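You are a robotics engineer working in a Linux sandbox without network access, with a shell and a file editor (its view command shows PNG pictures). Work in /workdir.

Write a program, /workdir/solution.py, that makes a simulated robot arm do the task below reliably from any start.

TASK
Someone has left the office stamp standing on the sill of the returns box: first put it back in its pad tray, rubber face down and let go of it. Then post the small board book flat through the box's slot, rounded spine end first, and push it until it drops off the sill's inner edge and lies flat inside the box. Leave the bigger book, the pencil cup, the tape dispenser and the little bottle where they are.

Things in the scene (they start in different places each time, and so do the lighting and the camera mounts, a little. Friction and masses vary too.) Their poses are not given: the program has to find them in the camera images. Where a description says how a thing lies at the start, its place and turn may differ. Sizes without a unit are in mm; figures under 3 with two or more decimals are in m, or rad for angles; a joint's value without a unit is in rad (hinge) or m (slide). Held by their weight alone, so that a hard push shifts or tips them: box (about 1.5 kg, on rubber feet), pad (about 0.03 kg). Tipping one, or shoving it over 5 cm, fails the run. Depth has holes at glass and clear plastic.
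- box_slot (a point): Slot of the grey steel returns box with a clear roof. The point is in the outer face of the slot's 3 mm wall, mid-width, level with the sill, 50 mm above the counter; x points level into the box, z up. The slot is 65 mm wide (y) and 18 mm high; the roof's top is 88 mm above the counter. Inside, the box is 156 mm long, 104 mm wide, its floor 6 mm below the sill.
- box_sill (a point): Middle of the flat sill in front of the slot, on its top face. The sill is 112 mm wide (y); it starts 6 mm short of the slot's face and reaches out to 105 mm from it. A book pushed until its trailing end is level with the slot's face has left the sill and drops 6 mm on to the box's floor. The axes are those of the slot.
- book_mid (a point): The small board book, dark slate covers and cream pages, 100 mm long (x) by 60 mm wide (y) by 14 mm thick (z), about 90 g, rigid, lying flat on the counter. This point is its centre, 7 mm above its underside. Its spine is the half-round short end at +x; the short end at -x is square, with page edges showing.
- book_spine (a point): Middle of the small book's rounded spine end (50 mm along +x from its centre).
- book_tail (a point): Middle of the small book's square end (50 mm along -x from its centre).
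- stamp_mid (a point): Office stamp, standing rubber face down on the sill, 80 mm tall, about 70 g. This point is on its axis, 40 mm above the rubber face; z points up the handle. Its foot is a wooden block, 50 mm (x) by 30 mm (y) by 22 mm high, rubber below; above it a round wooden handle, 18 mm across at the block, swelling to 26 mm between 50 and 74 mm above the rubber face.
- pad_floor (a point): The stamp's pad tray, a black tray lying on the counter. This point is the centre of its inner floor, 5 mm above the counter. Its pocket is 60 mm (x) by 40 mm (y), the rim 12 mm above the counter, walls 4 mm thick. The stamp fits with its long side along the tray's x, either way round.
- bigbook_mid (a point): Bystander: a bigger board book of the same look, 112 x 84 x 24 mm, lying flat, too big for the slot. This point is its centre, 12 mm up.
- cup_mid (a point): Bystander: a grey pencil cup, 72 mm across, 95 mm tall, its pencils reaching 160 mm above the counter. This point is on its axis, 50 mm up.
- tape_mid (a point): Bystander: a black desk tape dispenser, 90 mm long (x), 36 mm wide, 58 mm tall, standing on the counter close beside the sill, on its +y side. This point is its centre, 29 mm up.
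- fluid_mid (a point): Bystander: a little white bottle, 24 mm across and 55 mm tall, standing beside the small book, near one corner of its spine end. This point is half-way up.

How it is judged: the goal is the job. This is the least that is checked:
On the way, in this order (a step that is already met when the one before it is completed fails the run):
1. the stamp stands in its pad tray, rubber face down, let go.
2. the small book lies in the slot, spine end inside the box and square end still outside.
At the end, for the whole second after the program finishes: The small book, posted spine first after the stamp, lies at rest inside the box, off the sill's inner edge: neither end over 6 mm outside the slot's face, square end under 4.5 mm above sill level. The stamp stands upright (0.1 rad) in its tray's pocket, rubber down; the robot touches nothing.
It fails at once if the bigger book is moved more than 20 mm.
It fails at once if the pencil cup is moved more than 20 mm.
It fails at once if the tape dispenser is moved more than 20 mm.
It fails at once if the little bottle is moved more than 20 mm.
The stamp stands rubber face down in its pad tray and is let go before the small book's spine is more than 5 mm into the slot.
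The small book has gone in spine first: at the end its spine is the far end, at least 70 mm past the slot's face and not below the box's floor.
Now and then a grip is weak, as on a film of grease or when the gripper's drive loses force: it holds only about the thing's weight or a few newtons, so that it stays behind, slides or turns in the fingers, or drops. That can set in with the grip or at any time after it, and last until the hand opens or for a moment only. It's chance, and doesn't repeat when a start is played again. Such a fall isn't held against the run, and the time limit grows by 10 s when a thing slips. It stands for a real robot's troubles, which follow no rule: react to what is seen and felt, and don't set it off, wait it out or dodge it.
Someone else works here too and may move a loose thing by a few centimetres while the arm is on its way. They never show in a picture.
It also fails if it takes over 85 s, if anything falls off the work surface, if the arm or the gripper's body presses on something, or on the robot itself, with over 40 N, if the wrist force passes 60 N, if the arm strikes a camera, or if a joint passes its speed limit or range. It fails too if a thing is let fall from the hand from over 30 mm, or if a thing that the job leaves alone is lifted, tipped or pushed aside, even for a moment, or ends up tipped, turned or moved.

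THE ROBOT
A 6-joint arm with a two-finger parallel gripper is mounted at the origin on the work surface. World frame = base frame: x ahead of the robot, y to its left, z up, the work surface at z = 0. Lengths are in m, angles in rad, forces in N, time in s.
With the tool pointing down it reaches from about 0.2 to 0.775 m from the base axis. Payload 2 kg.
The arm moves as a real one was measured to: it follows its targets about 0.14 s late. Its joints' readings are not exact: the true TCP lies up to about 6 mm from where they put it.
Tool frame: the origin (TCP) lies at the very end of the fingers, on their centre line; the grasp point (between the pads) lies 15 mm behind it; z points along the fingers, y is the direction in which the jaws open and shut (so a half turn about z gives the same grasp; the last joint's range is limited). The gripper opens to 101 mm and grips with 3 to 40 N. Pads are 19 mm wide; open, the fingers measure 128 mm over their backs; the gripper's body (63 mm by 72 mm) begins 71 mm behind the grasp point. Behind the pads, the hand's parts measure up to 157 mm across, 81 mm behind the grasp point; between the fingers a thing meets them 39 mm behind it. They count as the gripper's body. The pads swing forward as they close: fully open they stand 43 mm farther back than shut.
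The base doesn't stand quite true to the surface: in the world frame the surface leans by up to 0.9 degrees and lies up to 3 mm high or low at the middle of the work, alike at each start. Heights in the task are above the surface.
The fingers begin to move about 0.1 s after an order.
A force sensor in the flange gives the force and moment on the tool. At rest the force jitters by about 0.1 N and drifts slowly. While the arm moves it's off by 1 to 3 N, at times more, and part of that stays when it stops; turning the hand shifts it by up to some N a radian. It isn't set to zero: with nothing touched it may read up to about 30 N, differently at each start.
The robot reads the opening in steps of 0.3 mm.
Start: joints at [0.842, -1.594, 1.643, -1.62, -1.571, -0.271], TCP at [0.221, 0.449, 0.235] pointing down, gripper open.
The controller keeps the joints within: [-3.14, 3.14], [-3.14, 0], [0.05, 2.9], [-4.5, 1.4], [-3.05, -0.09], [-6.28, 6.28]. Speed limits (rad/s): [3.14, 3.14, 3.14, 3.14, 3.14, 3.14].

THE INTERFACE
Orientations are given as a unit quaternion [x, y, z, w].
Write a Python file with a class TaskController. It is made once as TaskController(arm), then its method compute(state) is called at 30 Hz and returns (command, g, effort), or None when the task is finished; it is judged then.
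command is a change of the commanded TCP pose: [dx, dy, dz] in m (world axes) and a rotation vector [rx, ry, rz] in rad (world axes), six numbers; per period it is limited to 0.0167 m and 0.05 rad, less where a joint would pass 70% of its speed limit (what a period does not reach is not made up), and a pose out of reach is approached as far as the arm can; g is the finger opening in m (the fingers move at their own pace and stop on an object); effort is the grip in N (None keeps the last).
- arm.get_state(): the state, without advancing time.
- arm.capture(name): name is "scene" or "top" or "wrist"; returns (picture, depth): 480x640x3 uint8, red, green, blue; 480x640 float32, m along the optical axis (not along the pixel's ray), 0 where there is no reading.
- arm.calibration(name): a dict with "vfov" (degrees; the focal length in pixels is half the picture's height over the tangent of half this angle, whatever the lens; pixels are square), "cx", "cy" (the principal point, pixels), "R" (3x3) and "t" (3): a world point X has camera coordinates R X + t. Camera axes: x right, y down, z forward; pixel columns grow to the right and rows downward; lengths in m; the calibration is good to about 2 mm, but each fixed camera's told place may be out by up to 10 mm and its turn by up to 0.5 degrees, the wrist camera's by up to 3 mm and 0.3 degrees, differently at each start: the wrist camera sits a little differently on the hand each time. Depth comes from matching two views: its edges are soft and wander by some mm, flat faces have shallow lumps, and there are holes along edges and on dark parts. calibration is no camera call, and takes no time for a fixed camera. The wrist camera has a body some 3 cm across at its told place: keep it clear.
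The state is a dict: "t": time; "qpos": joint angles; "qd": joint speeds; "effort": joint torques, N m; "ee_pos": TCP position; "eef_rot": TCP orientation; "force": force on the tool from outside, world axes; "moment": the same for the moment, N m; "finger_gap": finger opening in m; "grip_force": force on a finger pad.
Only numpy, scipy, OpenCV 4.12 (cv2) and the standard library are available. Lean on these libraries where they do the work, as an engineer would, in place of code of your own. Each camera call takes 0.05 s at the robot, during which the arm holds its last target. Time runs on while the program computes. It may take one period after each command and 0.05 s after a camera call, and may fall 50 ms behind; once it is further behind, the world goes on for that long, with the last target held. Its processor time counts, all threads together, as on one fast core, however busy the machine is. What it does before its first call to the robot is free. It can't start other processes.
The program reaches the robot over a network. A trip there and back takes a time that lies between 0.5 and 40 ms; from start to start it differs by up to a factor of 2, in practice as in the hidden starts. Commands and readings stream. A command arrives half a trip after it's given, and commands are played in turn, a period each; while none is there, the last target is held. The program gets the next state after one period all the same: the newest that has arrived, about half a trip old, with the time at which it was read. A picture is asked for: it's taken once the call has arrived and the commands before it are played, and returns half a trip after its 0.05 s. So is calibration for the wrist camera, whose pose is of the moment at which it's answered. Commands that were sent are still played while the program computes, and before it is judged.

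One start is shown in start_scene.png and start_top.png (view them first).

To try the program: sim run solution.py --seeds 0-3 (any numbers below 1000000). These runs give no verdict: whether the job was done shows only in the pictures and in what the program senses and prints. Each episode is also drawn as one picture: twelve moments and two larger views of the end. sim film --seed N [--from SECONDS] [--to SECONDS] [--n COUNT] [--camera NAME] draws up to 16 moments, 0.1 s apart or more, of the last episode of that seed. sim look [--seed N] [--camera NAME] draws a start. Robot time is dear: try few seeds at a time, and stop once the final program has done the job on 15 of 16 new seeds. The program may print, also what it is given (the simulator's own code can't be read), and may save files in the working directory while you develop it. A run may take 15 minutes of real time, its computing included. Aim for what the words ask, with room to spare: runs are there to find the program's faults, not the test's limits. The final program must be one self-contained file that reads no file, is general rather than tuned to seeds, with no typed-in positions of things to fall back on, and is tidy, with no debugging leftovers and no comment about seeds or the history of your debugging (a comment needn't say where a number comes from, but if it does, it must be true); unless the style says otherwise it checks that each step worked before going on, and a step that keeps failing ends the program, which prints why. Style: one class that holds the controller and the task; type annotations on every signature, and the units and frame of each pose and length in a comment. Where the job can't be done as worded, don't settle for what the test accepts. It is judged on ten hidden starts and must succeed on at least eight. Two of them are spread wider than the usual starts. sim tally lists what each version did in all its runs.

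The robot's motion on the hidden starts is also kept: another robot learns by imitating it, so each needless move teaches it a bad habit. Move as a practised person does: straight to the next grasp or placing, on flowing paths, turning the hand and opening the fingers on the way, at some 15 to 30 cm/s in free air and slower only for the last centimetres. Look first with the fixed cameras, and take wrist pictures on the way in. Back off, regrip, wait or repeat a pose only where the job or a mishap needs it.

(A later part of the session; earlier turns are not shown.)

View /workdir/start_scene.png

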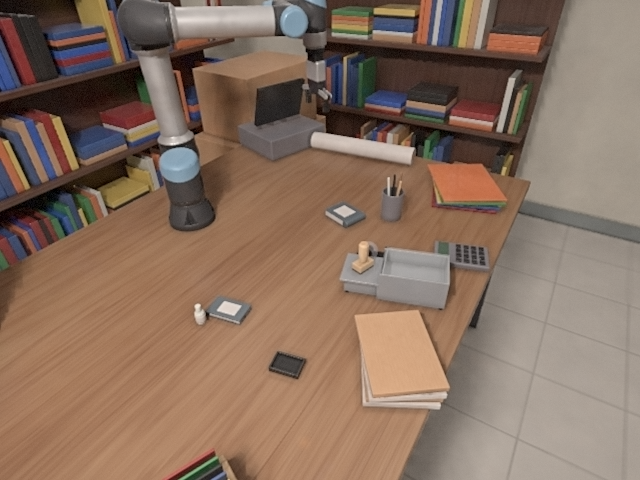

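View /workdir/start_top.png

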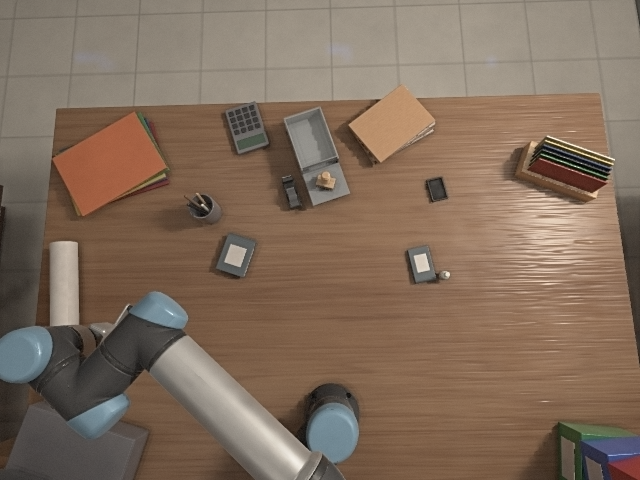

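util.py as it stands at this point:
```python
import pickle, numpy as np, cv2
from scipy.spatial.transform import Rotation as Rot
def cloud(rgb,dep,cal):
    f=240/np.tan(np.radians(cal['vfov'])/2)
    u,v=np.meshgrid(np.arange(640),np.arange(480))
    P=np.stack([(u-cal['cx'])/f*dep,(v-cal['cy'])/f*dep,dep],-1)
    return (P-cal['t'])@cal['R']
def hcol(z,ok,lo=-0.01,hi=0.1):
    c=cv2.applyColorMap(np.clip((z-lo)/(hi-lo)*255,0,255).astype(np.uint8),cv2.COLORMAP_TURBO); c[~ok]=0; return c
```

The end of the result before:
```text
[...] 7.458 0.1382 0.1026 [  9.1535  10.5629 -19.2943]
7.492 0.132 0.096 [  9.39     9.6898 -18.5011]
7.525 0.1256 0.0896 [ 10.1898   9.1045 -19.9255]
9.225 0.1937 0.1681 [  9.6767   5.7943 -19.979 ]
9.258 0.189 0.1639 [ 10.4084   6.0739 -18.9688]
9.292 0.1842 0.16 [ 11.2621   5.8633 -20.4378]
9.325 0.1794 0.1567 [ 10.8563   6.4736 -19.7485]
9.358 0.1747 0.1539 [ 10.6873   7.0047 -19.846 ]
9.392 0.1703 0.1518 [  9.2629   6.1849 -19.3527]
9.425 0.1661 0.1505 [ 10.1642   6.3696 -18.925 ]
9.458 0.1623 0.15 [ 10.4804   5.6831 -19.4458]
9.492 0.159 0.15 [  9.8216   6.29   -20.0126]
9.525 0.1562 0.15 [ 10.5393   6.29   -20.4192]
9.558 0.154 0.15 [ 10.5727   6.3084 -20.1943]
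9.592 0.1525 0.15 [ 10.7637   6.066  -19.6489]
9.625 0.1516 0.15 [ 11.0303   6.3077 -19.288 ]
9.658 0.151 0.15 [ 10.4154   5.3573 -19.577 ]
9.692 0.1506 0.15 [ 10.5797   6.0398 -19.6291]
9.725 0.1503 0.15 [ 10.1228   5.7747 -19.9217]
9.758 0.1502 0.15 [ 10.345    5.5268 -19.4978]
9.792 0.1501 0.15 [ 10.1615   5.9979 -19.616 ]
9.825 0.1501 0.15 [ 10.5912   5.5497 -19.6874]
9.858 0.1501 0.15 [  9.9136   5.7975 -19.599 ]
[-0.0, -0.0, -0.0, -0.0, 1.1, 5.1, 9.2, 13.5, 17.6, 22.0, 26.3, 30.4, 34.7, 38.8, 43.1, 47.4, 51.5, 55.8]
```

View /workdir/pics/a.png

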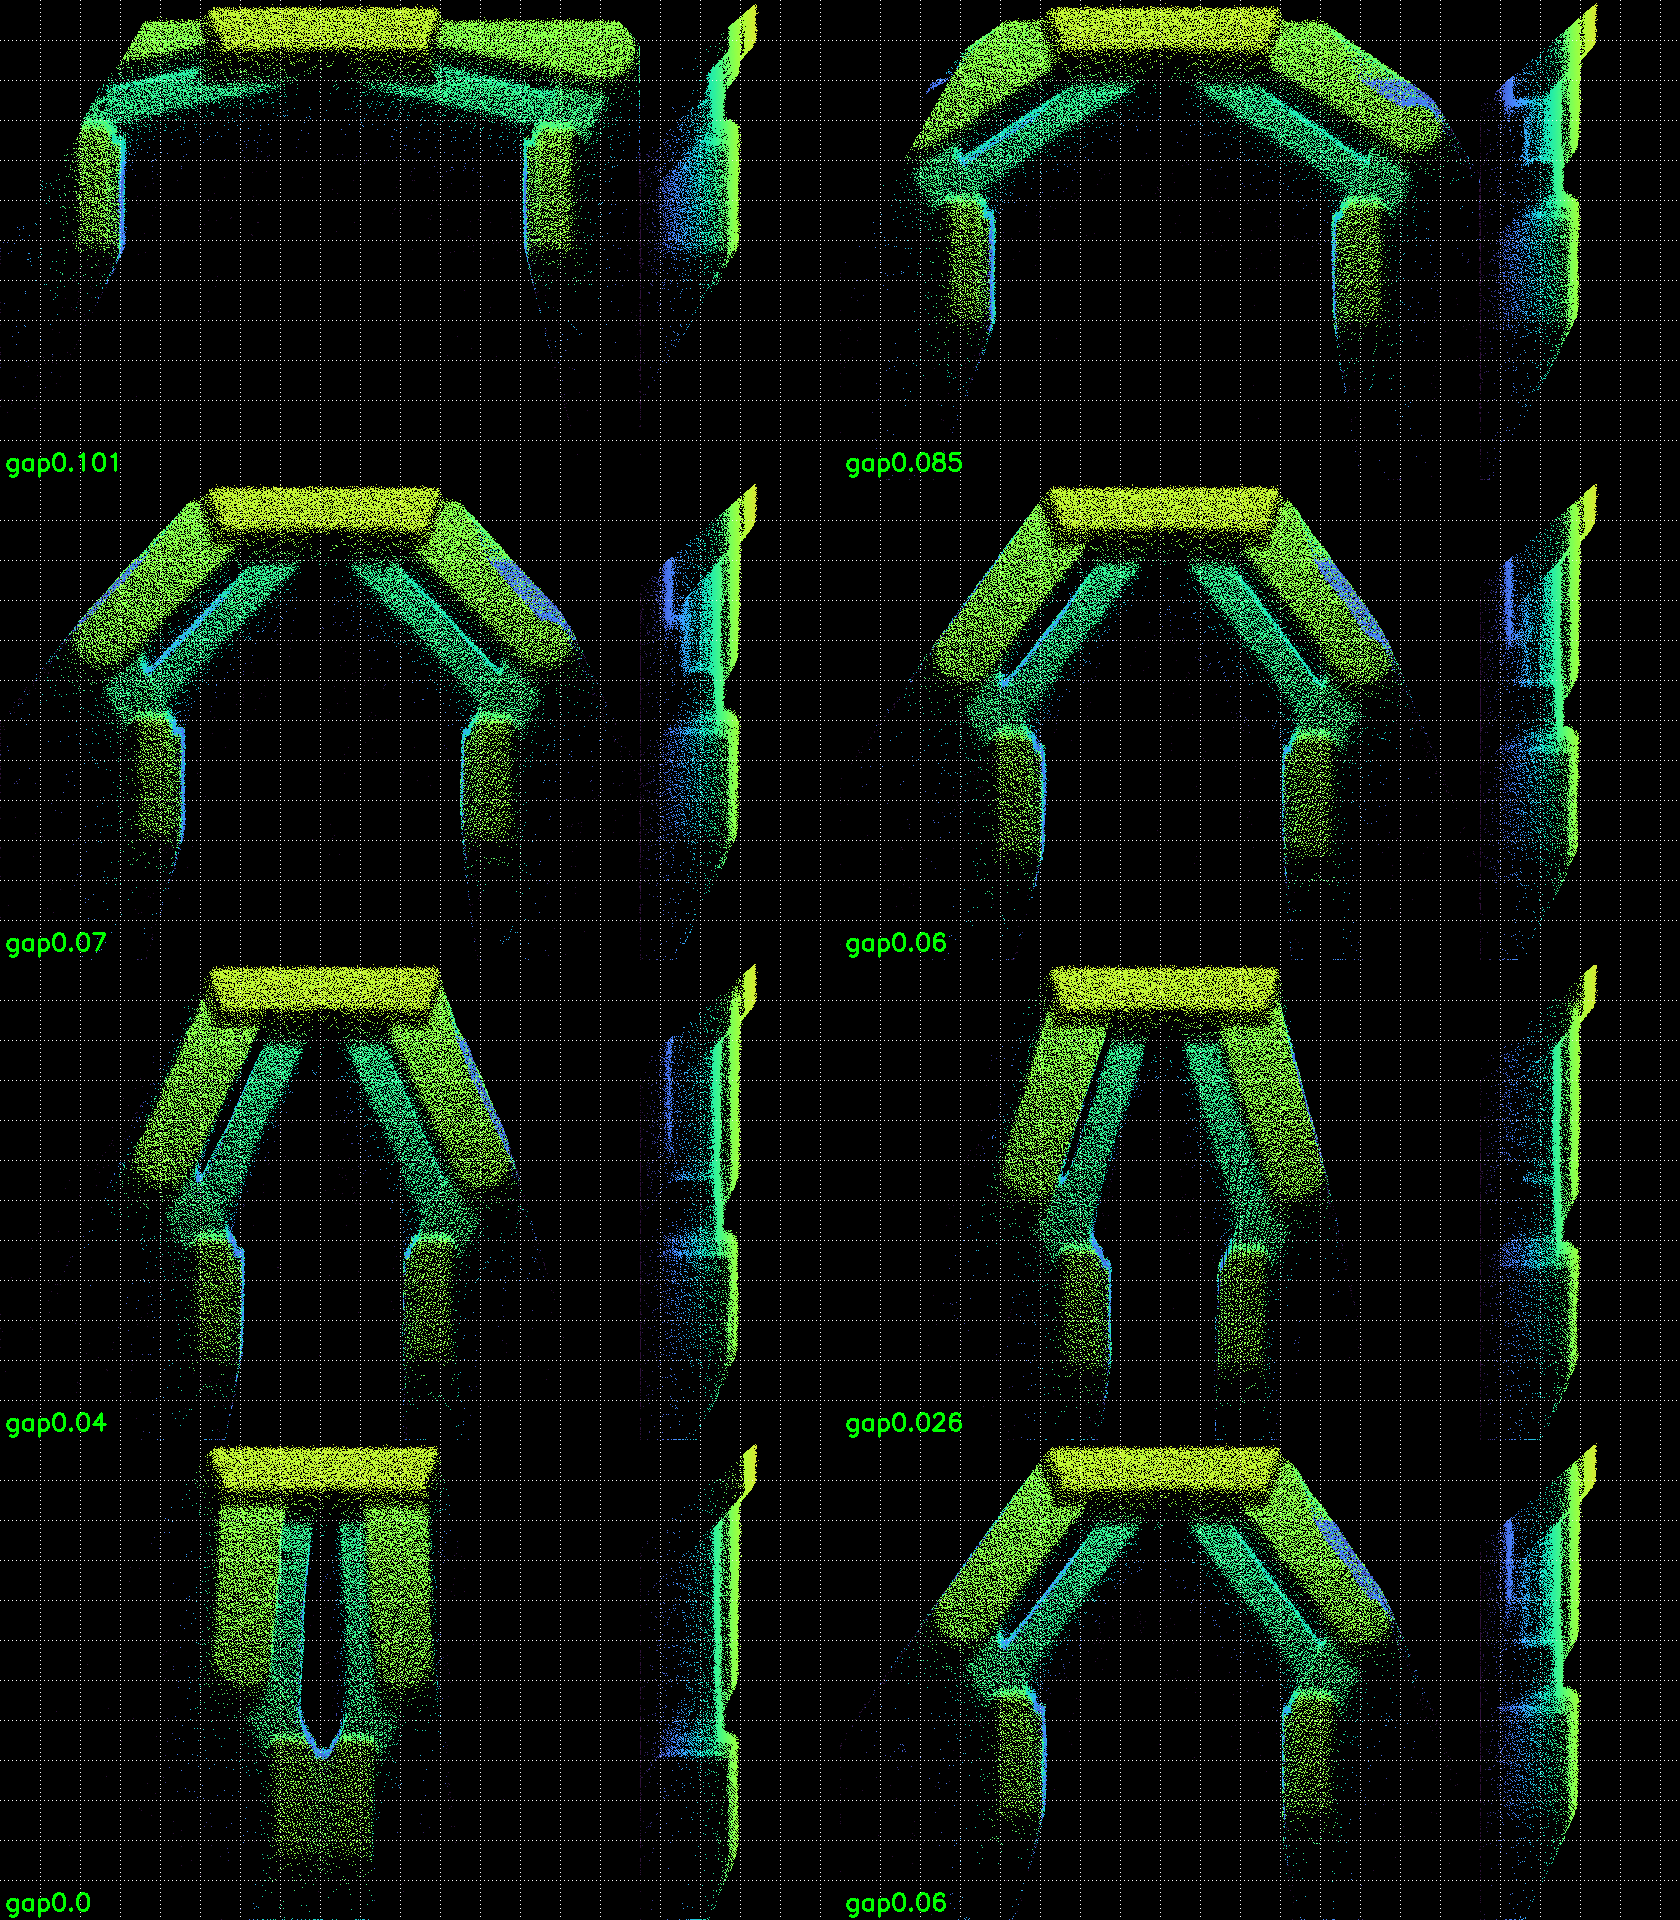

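```bash
cd /workdir; cat > v.py <<'E'
from util import *
log,pics=pickle.load(open('data/explore.pkl','rb'))
D={p[0]:p for p in pics}
rows=[]
for tag,(x,y),lo,hi in (('stamp.15',(140,50),0.0,0.135),('stamprev.17',(140,85),0,0.135),('book.06',(130,70),-0.012,0.012),('tray.11',(140,80),0,0.02)):
    _,(rgb,dep),cal,*_=D[tag]; W=cloud(rgb,dep,cal); f=rgb.astype(np.float32)
    ch=(f[...,0]-f[...,2])/(f.sum(2)+15)
    c=lambda a:cv2.resize(a[y:y+240,x:x+300],None,fx=2,fy=2,interpolation=cv2.INTER_NEAREST)
    rows.append(np.hstack([c(rgb[...,::-1]),c(hcol(ch,dep>-1,-0.1,0.3)),c(hcol(W[...,2],dep>0,lo,hi))]))
cv2.imwrite('pics/a.png',np.vstack(rows))
E
python3 v.py
```

View /workdir/pics/a.png

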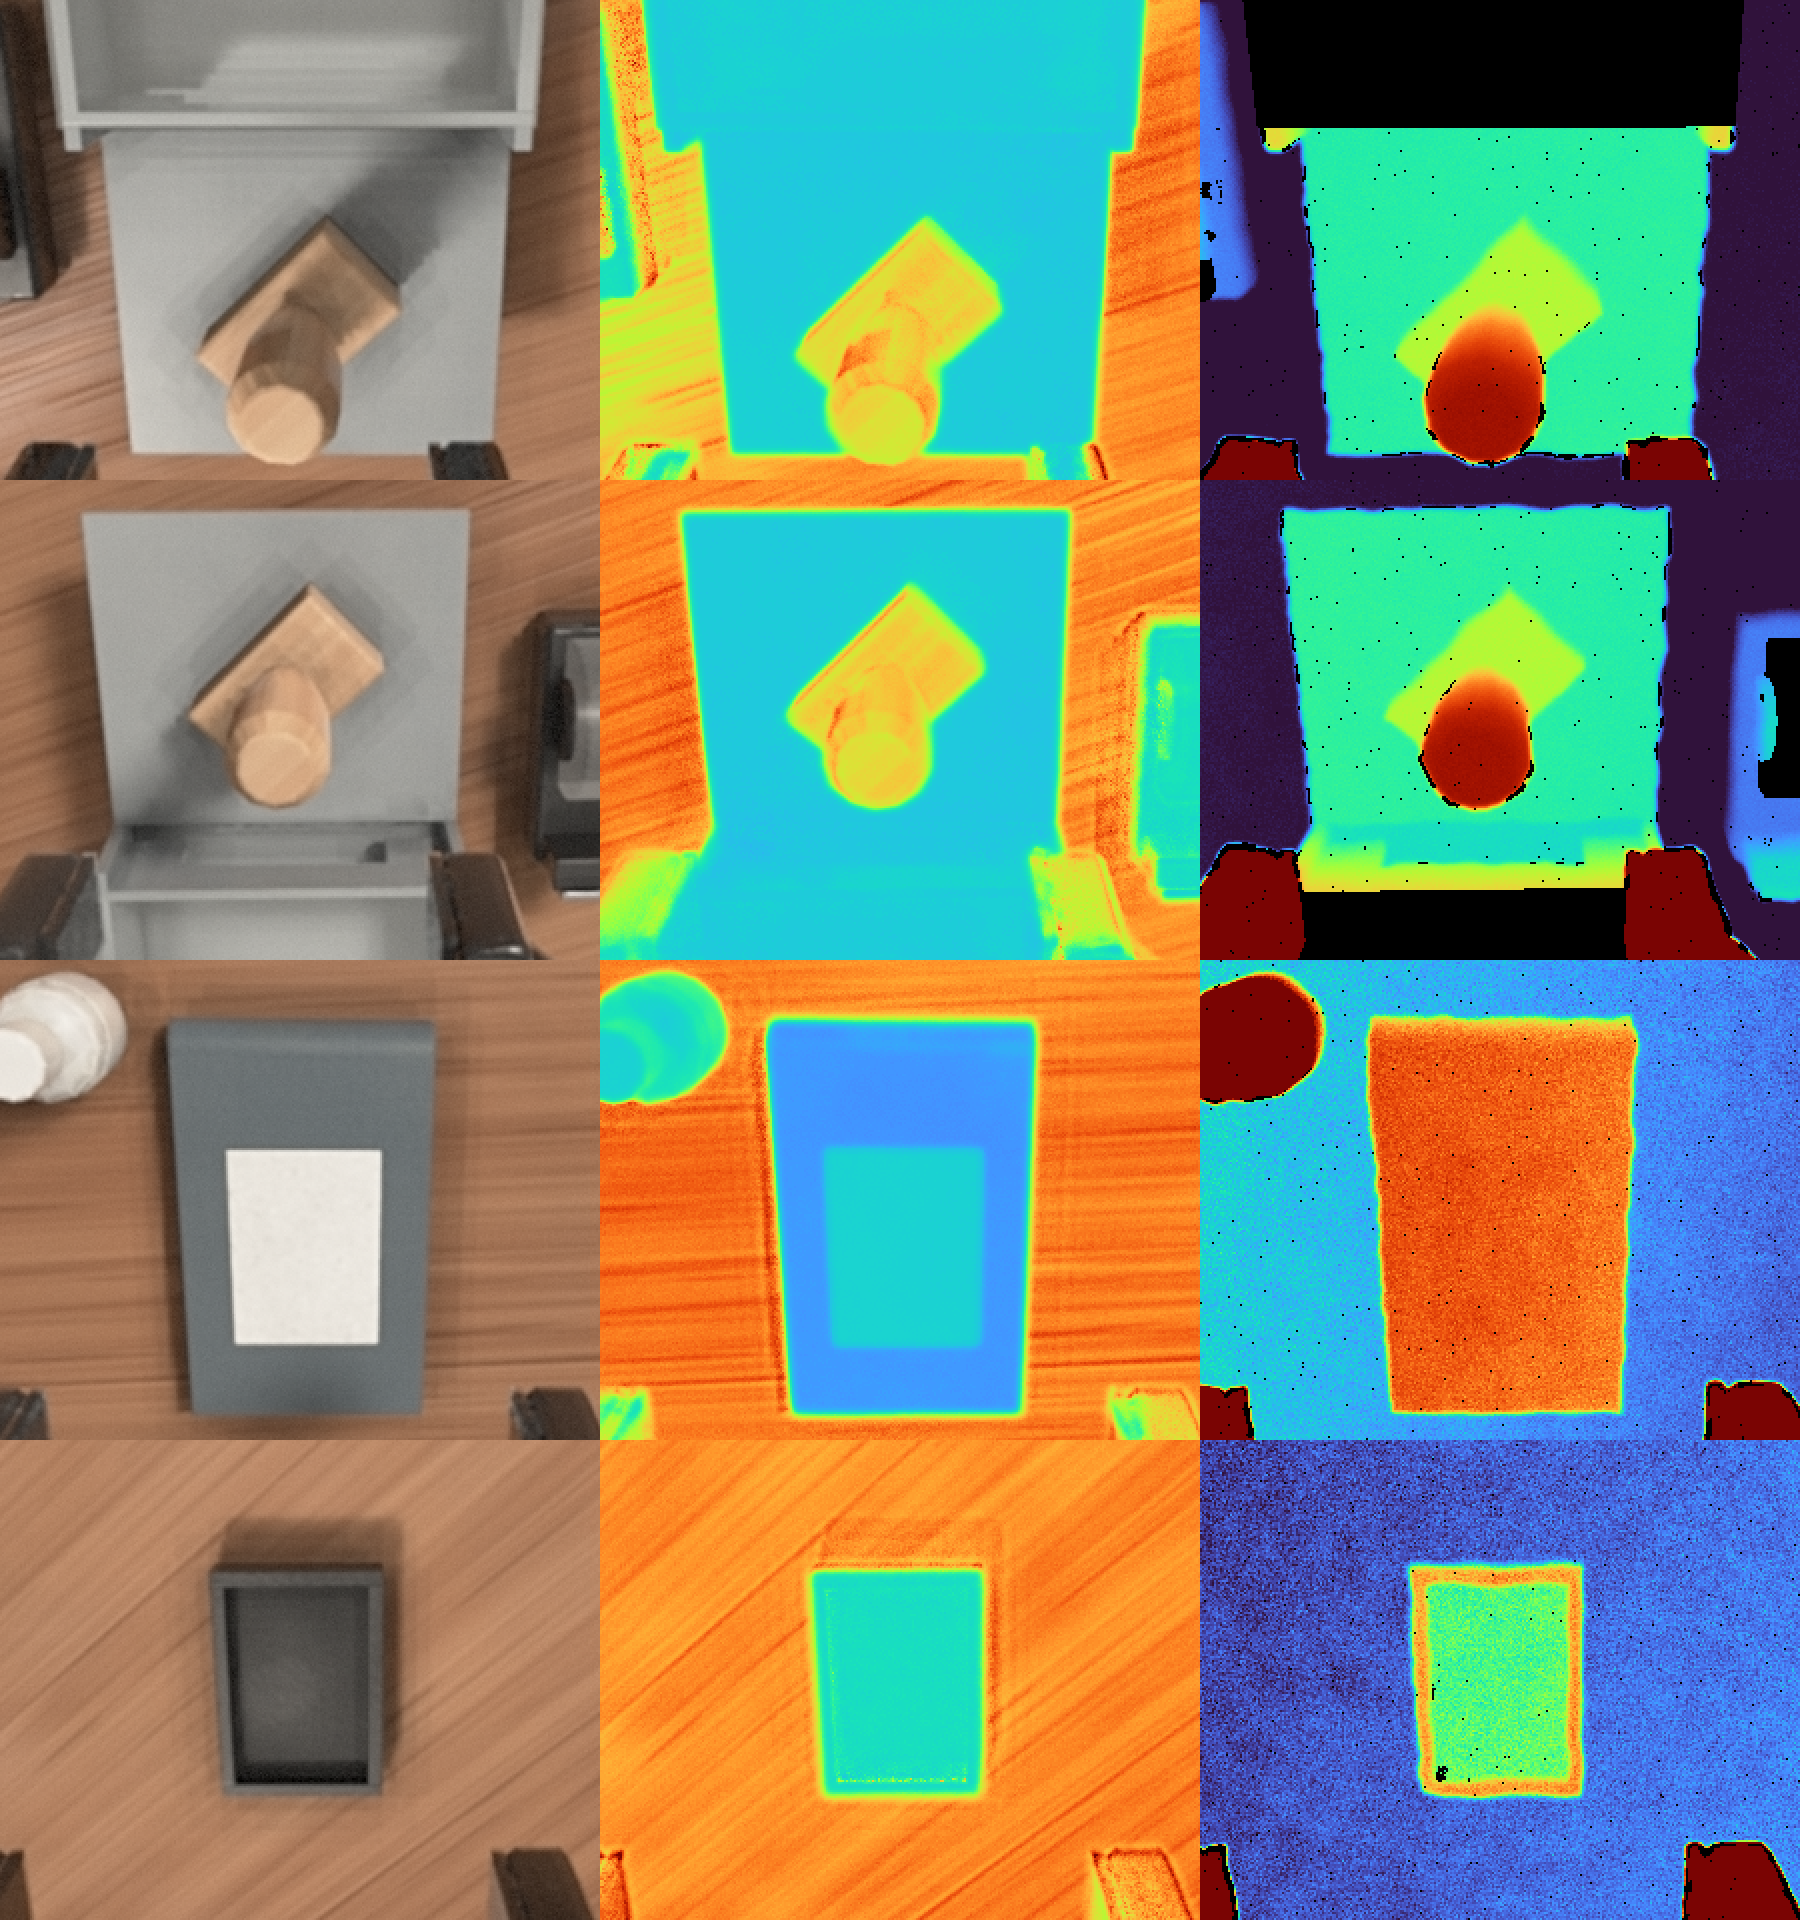

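```bash
cd /workdir; cat > v.py <<'E'
from util import *
from scipy.optimize import least_squares
np.set_printoptions(precision=2,suppress=True,linewidth=170)
log,pics=pickle.load(open('data/explore.pkl','rb'))
D={p[0]:p for p in pics}
def plane(W,m):
    P=W[m]; A=np.c_[P[:,:2],np.ones(len(P))]; w=np.abs(P[:,2]-np.median(P[:,2]))<0.02
    for th in (0.01,0.006,0.004,0.003):
        c=np.linalg.lstsq(A[w],P[w,2],rcond=None)[0]; r=P[:,2]-A@c; w=np.abs(r)<th
    n=np.array([-c[0],-c[1],1]); n/=np.linalg.norm(n); R=Rot.align_vectors([n],[[0,0,1]])[0].as_matrix()
    return (W-[0,0,c[2]])@R
for tag in ('stamp.15','stamprev.17','mv1'):
    _,(rgb,dep),cal,*_=D[tag]; W=cloud(rgb,dep,cal); W=plane(W,(dep>0)&(abs(W[...,2])<0.02))*1e3
    P=W[(dep>0)&(dep>0.17)]; P=P[(np.linalg.norm(P[:,:2]-[486,19],axis=1)<30)&(P[:,2]<135)]
    print(tag,'levels',[np.median(P[abs(P[:,2]-z)<2,2]).round(2) for z in (50,72,130)])
    top=P[P[:,2]>128.5]; c=top[:,:2].mean(0); print(c)
    r=np.linalg.norm(P[:,:2]-c,axis=1)
    print([(z,np.median(r[(abs(P[:,2]-50-z)<1)&(r<16)]).round(1).item()) for z in range(25,81,3) if ((abs(P[:,2]-50-z)<1)&(r<16)).any()])
_,(rgb,dep),cal,*_=D['book.06']; W=cloud(rgb,dep,cal); W=plane(W,(dep>0)&(abs(W[...,2])<0.02))*1e3
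m=(abs(W[...,2]-13)<4)&(dep>0); m[:,:200]=0; m[300:]=0; m[:,360:]=0; P=W[m]; print('book',np.percentile(P[:,0],[0.1,99.9]),np.median(P[:,2]))
m&=rgb.min(2)>190; print('label',np.percentile(W[m][:,0],[0.1,99.9]),np.percentile(W[m][:,1],[0.1,99.9]))
for k in range(12):
    d=pickle.load(open(f'data/start{k}.pkl','rb')); rgb,dep,cal=d['wrist']; st=d['state']
    T=(cloud(rgb,dep,cal)-st['ee_pos'])@Rot.from_quat(st['eef_rot']).as_matrix()*1e3; P=T[dep>0]
    P=P[(abs(P[:,2]+60)<8)]
    yi=[np.median(P[(abs(P[:,1]-s*50.4)<4.5)&(abs(P[:,0])<5),1]) for s in (-1,1)]
    xf=[np.median(P[(abs(P[:,1]-s*56.5)<2)&(abs(P[:,0]-9.5)<6),0]) for s in (-1,1)]
    # tip row
    f=240/np.tan(np.radians(cal['vfov'])/2); R=Rot.from_quat(st['eef_rot']).as_matrix(); C=R.T@(-cal['R'].T@cal['t']-st['ee_pos'])*1e3; Rc=R.T@cal['R'].T
    tz=[]
    for s,x in zip((-1,1),xf):
        z=np.arange(-58,-34,0.1); X=np.stack([z*0+x,z*0+np.mean(yi)+s*56.5,z],1); q=(X-C)@Rc; u=(q[:,:2]/q[:,2:]*f+[cal['cx'],cal['cy']]).astype(np.float32)
        pr=cv2.remap(rgb[...,0].astype(np.float32),u[None,:,0],u[None,:,1],cv2.INTER_LINEAR)[0]
        from scipy.ndimage import gaussian_filter1d as gf
        tz.append(z[np.argmax(gf(pr,5,order=1))])
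    print(k,np.array(yi),np.diff(yi),np.array(xf),np.array(tz))
    cp=cloud(*d['top']); 
E
python3 v.py
```

```text
stamp.15 levels [np.float64(50.41), np.float64(72.27), np.float64(130.19)]
[480.49  17.89]
[(25, 9.7), (28, 9.2), (31, 9.7), (34, 9.8), (37, 10.1), (40, 10.6), (43, 11.0), (46, 11.2), (49, 11.7), (52, 11.8), (55, 11.8), (58, 11.8), (61, 11.8), (64, 11.8), (67, 11.8), (70, 11.9), (73, 11.9), (76, 11.0), (79, 8.4)]
stamprev.17 levels [np.float64(50.51), np.float64(72.28), np.float64(130.12)]
[481.53  17.3 ]
[(25, 9.0), (28, 8.6), (31, 9.0), (34, 9.8), (37, 10.0), (40, 10.2), (43, 10.7), (46, 11.0), (49, 11.6), (52, 11.6), (55, 11.6), (58, 11.8), (61, 11.9), (64, 12.0), (67, 12.1), (70, 12.0), (73, 11.9), (76, 11.1), (79, 8.6)]
mv1 levels [np.float64(50.39), np.float64(72.43), np.float64(130.24)]
[479.81  -1.46]
[(25, 8.1), (28, 8.1), (31, 8.3), (34, 8.7), (37, 9.1), (40, 9.3), (43, 9.6), (46, 10.2), (49, 10.7), (52, 11.0), (55, 11.0), (58, 11.3), (61, 11.3), (64, 11.2), (67, 11.2), (70, 11.0), (73, 10.8), (76, 10.4), (79, 8.1)]
book [461.59 563.86] 13.999888570149354
label [490.58 541.79] [374.03 411.46]
0 [-49.51  51.33] [100.84] [8.76 8.73] [-47.7 -47.4]
1 [-50.36  50.71] [101.07] [8.2  8.06] [-46.5 -46.1]
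2 [-52.68  48.4 ] [101.08] [8.59 9.32] [-46.2 -46.7]
3 [-50.3   50.39] [100.69] [10.69 10.78] [-48.  -47.7]
4 [-50.65  50.19] [100.85] [10.41 10.96] [-44.2 -45. ]
5 [-49.61  50.92] [100.53] [12.64 12.47] [-45.3 -45.9]
6 [-49.77  51.26] [101.03] [10.11 10.49] [-47.9 -48.2]
7 [-51.55  49.67] [101.23] [ 9.83 10.46] [-46.7 -46.9]
8 [-51.81  49.16] [100.97] [9.7  9.46] [-46.6 -46.7]
9 [-49.06  51.42] [100.48] [10.62 10.87] [-47.4 -47.5]
10 [-49.65  51.06] [100.71] [7.99 8.01] [-45.6 -45.9]
11 [-52.6  48.3] [100.9] [7.94 8.45] [-44.5 -44.9]
```

```bash
cd /workdir; cat > solution.py <<'E'
"""Put the stamp back in its tray, then post the small book through the returns box's slot.

Conventions: lengths in m, angles in rad, forces in N, times in s. A pose is a 4x4 matrix and
is given in the world (base) frame unless its comment names another frame. The things' frames:
  box    origin in the slot's outer face at sill level, x into the box, z up
  book   origin at its centre, x towards the spine, z out of the upper cover
  stamp  origin in the middle of the rubber face, x along the block, z up the handle
  tray   origin in the middle of its inner floor, x along the pocket, z up
"""
from collections import deque
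from itertools import product
from types import SimpleNamespace
from typing import Any, Callable, Generator, Iterator, Sequence

import cv2
import numpy as np
from scipy.ndimage import gaussian_filter1d
from scipy.optimize import least_squares
from scipy.spatial.transform import Rotation

Array = np.ndarray
Pose = np.ndarray                       # 4x4 rigid transform, m
View = SimpleNamespace                  # one picture with its geometry, see _look
Path = SimpleNamespace                  # a sampled TCP path with its speeds, see _lay_path
Motion = Generator[Array, None, Any]    # yields one command per control period


class TaskController:
    """Finds the things with the fixed cameras and homes in on them with the wrist camera."""

    # The things, m, each in its own frame; heights are above the counter.
    SILL_HEIGHT = 0.050
    SILL_SIZE = (0.099, 0.112)
    SILL_MIDDLE = -0.0555               # x in the box frame
    SILL_EDGE = -0.006                  # x of the sill's inner edge in the box frame
    ROOF_HEIGHT = 0.088
    ROOF_SIZE = (0.162, 0.112)
    BOOK_SIZE = (0.100, 0.060)
    BOOK_THICKNESS = 0.014
    TRAY_SIZE = (0.068, 0.048)
    TRAY_FLOOR = 0.005
    TRAY_RIM = 0.012
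    BLOCK_HALF = np.array([0.025, 0.015, 0.011])
    STAMP_HEIGHT = 0.080
    HANDLE_PROFILE = ((0.028, 0.050, 0.074, 0.080),     # z in the stamp frame
                      (0.009, 0.0127, 0.0127, 0.010))   # the handle's radius there
    HANDLE_WIDTH = 0.026
    HANDLE_HOLD = 0.062                 # z of the middle of the swell in the stamp frame
    PENCIL_HEIGHT = 0.160

    # The hand, m in the tool frame.
    PAD_HALF_WIDTH = 0.0097
    FINGER_THICKNESS = 0.0135
    LINK_LENGTH = 0.055                 # of the links on which the pads swing
    LINK_SHUT_SINE = 0.058              # sine of the links' angle to z with the jaws shut
    OPEN_TIP_OUTLINE = -0.0465          # z where the wrist camera sees the open fingers end
    WRIST_BEHIND = 0.32                 # from the TCP back to the arm's wrist

    # Motion.
    PERIOD = 1 / 30
    PICTURE_TIME = 0.05
    FREE_SPEED = 0.28                   # m/s
    ACCELERATION = 0.9                  # m/s^2
    TURN_SPEED = 1.42                   # rad/s
    TURN_RADIUS = 0.12                  # m of path that one rad of turn counts for
    GRIP = 25.0                         # N
    BUMP = 7.0                          # N of unexpected force that stops a move
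    TRIES = 5

    # The obstacle map, m.
    CELL = 0.005
    LAYER = 0.010
    SIDE_MARGIN = 0.025
    TOP_MARGIN = 0.012

    def __init__(self, arm: Any) -> None:
        self.arm = arm
        self.state: dict[str, Any] = {}
        self.forces: deque[Array] = deque(maxlen=8)     # latest readings, N, world axes
        self.target = np.eye(4)                         # commanded TCP pose
        self.opening = 0.101                            # commanded finger gap, m
        self.path = Path()
        self.speed = 0.0                                # along the path, m/s
        self.lenses: dict[str, SimpleNamespace] = {}
        self.mount = np.eye(4)                          # wrist camera's pose in the tool frame
        self.poses: dict[str, Pose] = {}                # where each thing was last seen
        self.holding = ""                               # name of the thing in the hand
        self.held = np.eye(4)                           # its pose in the tool frame
        self.registered = False                         # whether the map matches the wrist view
        self.map_corner = np.array([-0.1, -0.7])        # world x, y of the map's first cell, m
        self.heights = np.zeros((210, 280), np.float32)  # obstacle tops above the counter, m
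        self.room = np.zeros((0, 0, 0))                 # per layer and cell: m to an obstacle
        self.finders = {"box": self._find_box, "stamp": self._find_stamp,
                        "tray": self._find_tray, "book": self._find_book}
        self.commands = self._job()

    def compute(self, state: dict[str, Any]) -> tuple[Array, float, float] | None:
        """Return the next command, finger opening and grip, or None when finished."""
        self.state = state
        self.forces.append(np.asarray(state["force"]))
        command = next(self.commands, None)
        return None if command is None else (command, self.opening, self.GRIP)

    # ------------------------------------------------------------------ the task

    def _job(self) -> Motion:
        """The whole job. A RuntimeError is a mishap: its step is tried again, up to a limit."""
        self.target = self._tool(self.state)
        try:
            self._survey()
            yield from self._persist("stamp", self._return_stamp)
            yield from self._persist("book", self._post_book)
            print("Done: the stamp is in its tray and the book is in the box.")
        except RuntimeError as failure:
            print(f"Giving up: {failure}.")

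    def _persist(self, name: str, step: Callable[[], Motion]) -> Motion:
        """Do the step for the named thing, recovering from mishaps."""
        for tries in range(1, self.TRIES + 1):
            try:
                yield from step()
                return
            except RuntimeError as mishap:
                if tries == self.TRIES:
                    raise RuntimeError(f"{tries} tries failed, the last because {mishap}")
                print(f"{self.state['t']:.1f} s: {mishap}; recovering.")
            yield from self._recover(name)

    def _return_stamp(self) -> Motion:
        """Take the stamp, stand it in the tray and check that it is there."""
        if not self.holding:
            if self._stamp_in_tray():
                return
            yield from self._pick_stamp()
        yield from self._place_stamp()

    def _post_book(self) -> Motion:
        """Take the book, start it into the slot and push it home."""
        if self.holding or not self._book_in_slot():
            if not self.holding:
                yield from self._pick_book()
            yield from self._feed_book()
        yield from self._push_book()

    def _pick_stamp(self) -> Motion:
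        """Grip the handle so that the hand will also have room at the tray."""
        def with_placing(grasp: Pose) -> float:
            held = np.linalg.inv(grasp) @ self.poses["stamp"]
            return self._effort(grasp, self.target) + min(
                self._effort(place, grasp) for place in self._stamp_placings(held))

        self.opening = 0.070
        self._plan(min(self._stamp_grasps(), key=with_placing), descent=0.09, end_speed=0.08)
        for left in (0.12, 0.045):
            yield from self._advance(left)
            view = self._look("wrist")
            self._update_box(view)
            if self._update("stamp", view, required=left < 0.1):
                self._steer(min(self._stamp_grasps(), key=self._from_goal), 0.015)
        yield from self._grasp("stamp", self.HANDLE_WIDTH)

    def _place_stamp(self) -> Motion:
        """Lower the stamp on to the tray's floor, let go and look at it on the way up."""
        goal = min(self._stamp_placings(self.held), key=lambda p: self._effort(p, self.target))
        self._plan(goal, lift=0.04, descent=0.085, end_speed=0.03, slow=0.006)
        for left in (0.10, 0.04):
            yield from self._advance(left)
            view = self._look("wrist")
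            self._update_held(view)
            if self._update("tray", view, required=left < 0.05):
                self._steer(min(self._stamp_placings(self.held), key=self._from_goal), 0.012)
        yield from self._advance(0.012)
        yield from self._finish(limit=4.0)
        stamp = self._tool(self.state) @ self.held
        if (np.linalg.inv(self.poses["tray"]) @ stamp)[2, 3] > 0.0035:
            raise RuntimeError("the stamp touched down above the tray's floor")
        yield from self._release(0.070)

        self._mark(self.poses["tray"], self.TRAY_SIZE, self.TRAY_FLOOR + self.STAMP_HEIGHT)
        self._measure_room()
        self._plan_to_book(lift=0.07, straight=0.035)
        yield from self._advance(self.path.length[-1] - 0.045)
        view = self._look("wrist")
        self._update("stamp", view, required=True)
        self._update("tray", view, reach=0.02)
        if not self._stamp_in_tray():
            self._mark(self.poses["tray"], self.TRAY_SIZE, 0.0)
            self._measure_room()
            raise RuntimeError("the stamp does not stand in the tray's pocket")

    def _plan_to_book(self, lift: float = 0.0, straight: float = 0.0) -> None:
        """Plan the way to the book, after a lift in m of which the first part is straight up."""
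        def with_feeding(grasp: Pose) -> float:
            fed = self._book_at(0.0, 0.0) @ np.linalg.inv(self.poses["book"]) @ grasp
            return self._book_grasp_effort(grasp, self.target) + self._effort(fed, fed)

        self.opening = 0.082
        self._plan(min(self._book_grasps(), key=with_feeding), lift=lift, straight=straight,
                   descent=0.09, end_speed=0.07)

    def _pick_book(self) -> Motion:
        """Grip the book across its width, near its middle."""
        if self.speed == 0.0:
            self._plan_to_book()
        for left in (0.11, 0.035):
            yield from self._advance(left)
            if self._update("book", self._look("wrist"), required=left < 0.1):
                goal = self.path.goal
                self._steer(min(self._book_grasps(),
                                key=lambda grasp: self._book_grasp_effort(grasp, goal)), 0.008)
        yield from self._grasp("book", self.BOOK_SIZE[1])

    def _feed_book(self) -> Motion:
        """Carry the book to the sill, slide its spine into the slot and let go."""
        def hand_at(spine: float, above: float) -> Pose:
            return self._book_at(spine, above) @ np.linalg.inv(self.held)

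        def fed() -> Pose:
            # The spine goes in until the pads are 13 mm from the slot's face.
            pads = np.linalg.inv(self.held)[0, 3] + self.PAD_HALF_WIDTH
            return hand_at(min(self.BOOK_SIZE[0] / 2 - pads - 0.013, 0.035), 0.0015)

        before = hand_at(-0.028, 0.0015)
        slide = np.linalg.norm(fed()[:3, 3] - before[:3, 3])
        self._plan(before, lift=0.04, descent=0.06, onward=fed(), end_speed=0.06, slow=slide)
        for left in (slide + 0.075, slide + 0.006):
            yield from self._advance(left)
            view = self._look("wrist")
            self._update_held(view)
            self._update_box(view, required=left < slide + 0.05)
            if abs(self.held[2, 0]) > 0.08 or abs(self.held[0, 3]) > 0.025:
                yield from self._set_book_down()
                raise RuntimeError("the book has shifted in the fingers")
            self._steer(fed(), slide - 0.018)
        if (yield from self._finish(self.BUMP)):
            raise RuntimeError("the book caught on the slot")
        yield from self._release(0.074)

    def _set_book_down(self) -> Motion:
        """Lay the held book on the sill, clear of the slot, to take a new grip."""
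        yield from self._brake()
        tilt = np.linalg.inv(self.held)[:3, :3]
        on_sill = self._book_at(-0.015, 0.0)
        if abs(tilt[0, 2]) > 0.5:
            raise RuntimeError("the book hangs too steeply in the fingers")
        self._plan(on_sill @ np.linalg.inv(self.held), lift=0.02, descent=0.03, end_speed=0.03)
        yield from self._advance(0.02)
        yield from self._finish(limit=4.0)
        yield from self._release(0.082)

    def _push_book(self) -> Motion:
        """Loop round behind the book's square end and push it in with the fingertips."""
        lean, gap = 0.17, 0.016
        facing = (np.linalg.inv(self.poses["box"]) @ self.target)[0, 0] > 0

        def hand_at(front: float, above: float) -> Pose:
            # The fingertips' front edge is at x = front, their middle at z = above (box frame).
            tips = self._pose((front - self.PAD_HALF_WIDTH, 0, above), (0, -lean, 0))
            return (self.poses["box"] @ tips @ self._downward(0 if facing else np.pi)
                    @ self._pose((0, 0, self._retraction(gap))))

        def lay_push() -> None:
            tail = self._book_in_box()[0, 3] - self.BOOK_SIZE[0] / 2
            start = self.target[:3, 3]
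            over = hand_at(tail - 0.030, 0.028)[:3, 3]
            rise = np.array([*(0.85 * start[:2] + 0.15 * over[:2]), max(start[2], over[2])])
            # The square end tips up once the book's middle is in, then sinks; the tips follow.
            corners = [start, rise, over, hand_at(tail - 0.022, 0.008)[:3, 3],
                       hand_at(-0.035, 0.007)[:3, 3], hand_at(0.001, 0.0035)[:3, 3]]
            self.path = self._lay_path(corners, hand_at(0.001, 0.0035), straight=0.0,
                                       settle=0.02 - tail)
            self._pace(end_speed=0.035, slow=0.012, speed=0.15)

        lay_push()
        yield from self._advance(self.path.length[-1] - 0.035)
        self.opening = gap
        yield from self._advance(self.path.length[-1] - 0.055)
        expected = self._book_in_box()[0, 3]
        view = self._look("wrist")
        self._update_box(view)
        self._update("book", view, required=True)
        if not self._book_in_slot() or self._book_in_box()[0, 3] < expected - 0.008:
            raise RuntimeError("the book does not lie in the slot where it was left")
        self._steer(hand_at(0.001, 0.0035), 0.03)
        yield from self._finish(self.BUMP)

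        self._withdraw(back=0.045, up=0.085)
        yield from self._finish()
        view = self._look("wrist")
        self._update_box(view, required=True)
        if not self._sill_is_clear(view):
            raise RuntimeError("the book still rests on the sill")

    def _grasp(self, name: str, width: float) -> Motion:
        """End the approach, close the fingers and check that they hold something this wide (m)."""
        if (yield from self._finish(self.BUMP, settle=False)):
            raise RuntimeError(f"the hand bumped into something at the {name}")
        self.opening = 0.0
        gaps = deque([np.inf] * 3, maxlen=3)
        for period in range(45):
            yield np.zeros(6)
            gaps.append(self.state["finger_gap"])
            if period > 6 and gaps[0] - gaps[-1] < 0.0005:
                break
        if abs(gaps[-1] - width) > 0.004:
            raise RuntimeError(f"the fingers closed to {gaps[-1] * 1000:.0f} mm on the {name}")
        self.holding = name
        self.held = np.linalg.inv(self._tool(self.state)) @ self.poses[name]

    def _release(self, opening: float) -> Motion:
        """Open to the given gap (m) and return once the fingers are off the thing."""
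        name, width = self.holding, self.state["finger_gap"]
        self.poses[name] = self._tool(self.state) @ self.held
        self.holding, self.opening = "", opening
        for _ in range(30):
            yield np.zeros(6)
            if self.state["finger_gap"] > width + 0.002:
                return
        raise RuntimeError(f"the fingers did not let go of the {name}")

    def _check_grip(self) -> None:
        """Raise a mishap if the fingers have closed on nothing."""
        if self.holding and self.state["finger_gap"] < {"stamp": 0.014, "book": 0.05}[self.holding]:
            name, self.holding = self.holding, ""
            self.poses[name] = self._tool(self.state) @ self.held
            raise RuntimeError(f"the {name} slipped out of the fingers")

    def _recover(self, name: str) -> Motion:
        """Stop, draw back and, unless the named thing is still in the hand, find it again."""
        yield from self._brake()
        if not self.holding:
            self.opening = 0.082
        in_box = np.linalg.inv(self.poses["box"]) @ self.target
        at_slot = -0.11 < in_box[0, 3] < 0 and abs(in_box[1, 3]) < 0.03 and in_box[2, 3] < 0.02
        holding, self.holding = self.holding, ""
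        back = max(in_box[0, 3] + 0.075, 0.0) if at_slot else 0.0
        up = 0.05 if holding else np.clip(0.16 - self.target[2, 3], 0.02, 0.10)
        self._withdraw(back, up, level=bool(holding))
        yield from self._finish()
        self.holding = holding
        if not holding:
            yield from self._search(name)

    def _search(self, name: str) -> Motion:
        """Find a lost thing: from here, then with the fixed cameras, then from above."""
        view = self._look("wrist")
        self._update_box(view)
        if self._update(name, view, reach=0.15):
            return
        for lookout in (self.poses[name][:3, 3], np.array([0.3, 0.0, 0.0]), None):
            for camera in ("top", "scene"):
                if self._update(name, self._look(camera), reach=0.35):
                    return
            if lookout is None:
                raise RuntimeError(f"the {name} is nowhere to be seen")
            self._plan(self._pose((*lookout[:2], 0.26)) @ self._downward(self._yaw(self.target)))
            yield from self._finish()
            if self._update(name, self._look("wrist"), reach=0.25):
                return

    # ------------------------------------------------------------------ grasps and placings

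    def _stamp_grasps(self) -> list[Pose]:
        """TCP poses that grip the handle: along it if it stands, aslant if it has fallen over."""
        stamp = self.poses["stamp"]
        axis = stamp[:3, 2]
        hold = self._apply(stamp, (0, 0, self.HANDLE_HOLD))
        tilt = np.arccos(np.clip(axis[2], -1, 1))
        hinge = np.cross((0, 0, 1), axis) / max(np.sin(tilt), 1e-9)
        if tilt < 0.45:
            lean, depth, yaws = tilt, 0.015, np.arange(0, 2 * np.pi, np.pi / 12)
        else:
            # Half the tilt now and half the other way at the tray stands the stamp up.
            heading = np.arctan2(axis[1], axis[0])
            lean, depth, yaws = tilt / 2, 0.005, (heading, heading + np.pi)
        reach = self._pose((0, 0, depth + self._retraction(self.HANDLE_WIDTH)))
        return [self._pose(hold, lean * hinge) @ self._downward(yaw) @ reach for yaw in yaws]

    def _stamp_placings(self, held: Pose) -> list[Pose]:
        """TCP poses that stand the stamp (held: its pose in the tool frame) in the tray."""
        return [self.poses["tray"] @ self._pose((0, 0, -0.0003), (0, 0, yaw)) @ np.linalg.inv(held)
                for yaw in (0, np.pi)]

    def _book_grasps(self) -> list[Pose]:
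        """TCP poses that grip the book with the fingertips 3 mm above its underside."""
        height = 0.003 - self.BOOK_THICKNESS / 2 - self._retraction(self.BOOK_SIZE[1])
        return [self.poses["book"] @ self._pose((along, 0, height)) @ self._downward(yaw)
                for along in (0, -0.01, -0.02, 0.01) for yaw in (0, np.pi)]

    def _book_grasp_effort(self, grasp: Pose, start: Pose) -> float:
        """Like _effort, preferring the middle, where the book's weight cannot turn it."""
        off_middle = (np.linalg.inv(self.poses["book"]) @ grasp)[0, 3]
        return self._effort(grasp, start) + (off_middle / 0.02) ** 2

    def _book_at(self, spine: float, above: float) -> Pose:
        """The book's pose in line with the slot: spine at that x, underside at that z (box, m)."""
        return self.poses["box"] @ self._pose(
            (spine - self.BOOK_SIZE[0] / 2, 0, above + self.BOOK_THICKNESS / 2))

    def _book_in_box(self) -> Pose:
        """The book's pose in the box frame."""
        return np.linalg.inv(self.poses["box"]) @ self.poses["book"]

    def _book_in_slot(self) -> bool:
        """Whether the book lies on the sill with its spine in the slot."""
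        book = self._book_in_box()
        spine = self._apply(book, (self.BOOK_SIZE[0] / 2, 0, 0))
        return bool(book[0, 0] > 0.98 and spine[0] > 0.004 and book[0, 3] < 0.05
                    and abs(spine[1]) < 0.012 and abs(book[2, 3] - self.BOOK_THICKNESS / 2) < 0.008)

    def _stamp_in_tray(self) -> bool:
        """Whether the stamp stands upright on the tray's floor."""
        stamp = np.linalg.inv(self.poses["tray"]) @ self.poses["stamp"]
        return bool(stamp[2, 2] > np.cos(0.08) and abs(stamp[2, 3]) < 0.003
                    and np.abs(stamp[:2, 3]).max() < 0.009)

    def _effort(self, pose: Pose, start: Pose) -> float:
        """A cost for taking up a TCP pose from another: turning, crowding and overreaching."""
        turn = np.linalg.norm(self._rotvec(pose[:3, :3] @ start[:3, :3].T))
        crowding = self._crowding(pose[None], self._hand_points(0.08))
        wrist = np.linalg.norm(self._apply(pose, (0, 0, -self.WRIST_BEHIND))[:2])
        return turn ** 2 + 8 * crowding.sum() + 300 * max(0, wrist - 0.76, 0.26 - wrist)

    def _from_goal(self, pose: Pose) -> float:
        """The angle between a TCP pose and the one the path ends in, rad."""
        return np.linalg.norm(self._rotvec(pose[:3, :3] @ self.path.goal[:3, :3].T))

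    def _retraction(self, gap: float) -> float:
        """How far behind the TCP the fingertips stand at a finger gap, m."""
        sine = min(self.LINK_SHUT_SINE + gap / 2 / self.LINK_LENGTH, 1.0)
        return self.LINK_LENGTH * (np.sqrt(1 - self.LINK_SHUT_SINE ** 2) - np.sqrt(1 - sine ** 2))

    # ------------------------------------------------------------------ paths

    def _plan(self, goal: Pose, lift: float = 0.0, straight: float = 0.012, descent: float = 0.0,
              onward: Pose | None = None, end_speed: float = 0.1, slow: float = 0.015) -> None:
        """Plan the shortest arch to a TCP pose that keeps clear of the obstacles.

        It rises by at least `lift`, the first `straight` of it vertically, comes down by at least
        `descent`, may slide `onward` to a second pose, and takes the last `slow` at `end_speed`
        (all m or m/s).
        """
        start, end = self.target[:3, 3], goal[:3, 3]
        beyond = [] if onward is None else [onward[:3, 3]]
        slide = sum(np.linalg.norm(point - end) for point in beyond)
        side = np.cross((0, 0, 1), end - start) / max(np.linalg.norm((end - start)[:2]), 0.2)
        routes = {}
        for first, last, bow in product((0, 0.12, 0.16, 0.21, 0.25), (0, 0.16, 0.21, 0.25),
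                                        (0, -0.08, 0.08, -0.15, 0.15)):
            first, last = max(first, start[2] + lift), max(last, end[2] + descent)
            top, over = np.array([*start[:2], first]), np.array([*end[:2], last])
            via = (top + over) / 2 + bow * side
            if bow == 0 or np.linalg.norm(via[:2]) > 0.3:
                routes[first, last, bow] = np.array([start, top, *[via] * (bow != 0), over, end])

        def length(corners: Array) -> float:
            return np.linalg.norm(np.diff(corners, axis=0), axis=1).sum()

        points = np.vstack([self._hand_points(0.06 if self.holding else 0.085), self._held_points()])
        least = np.inf
        for corners in sorted(routes.values(), key=length):
            if length(corners) > least:
                break
            path = self._lay_path([*corners, *beyond], goal if onward is None else onward,
                                  straight, settle=slide + descent / 2)
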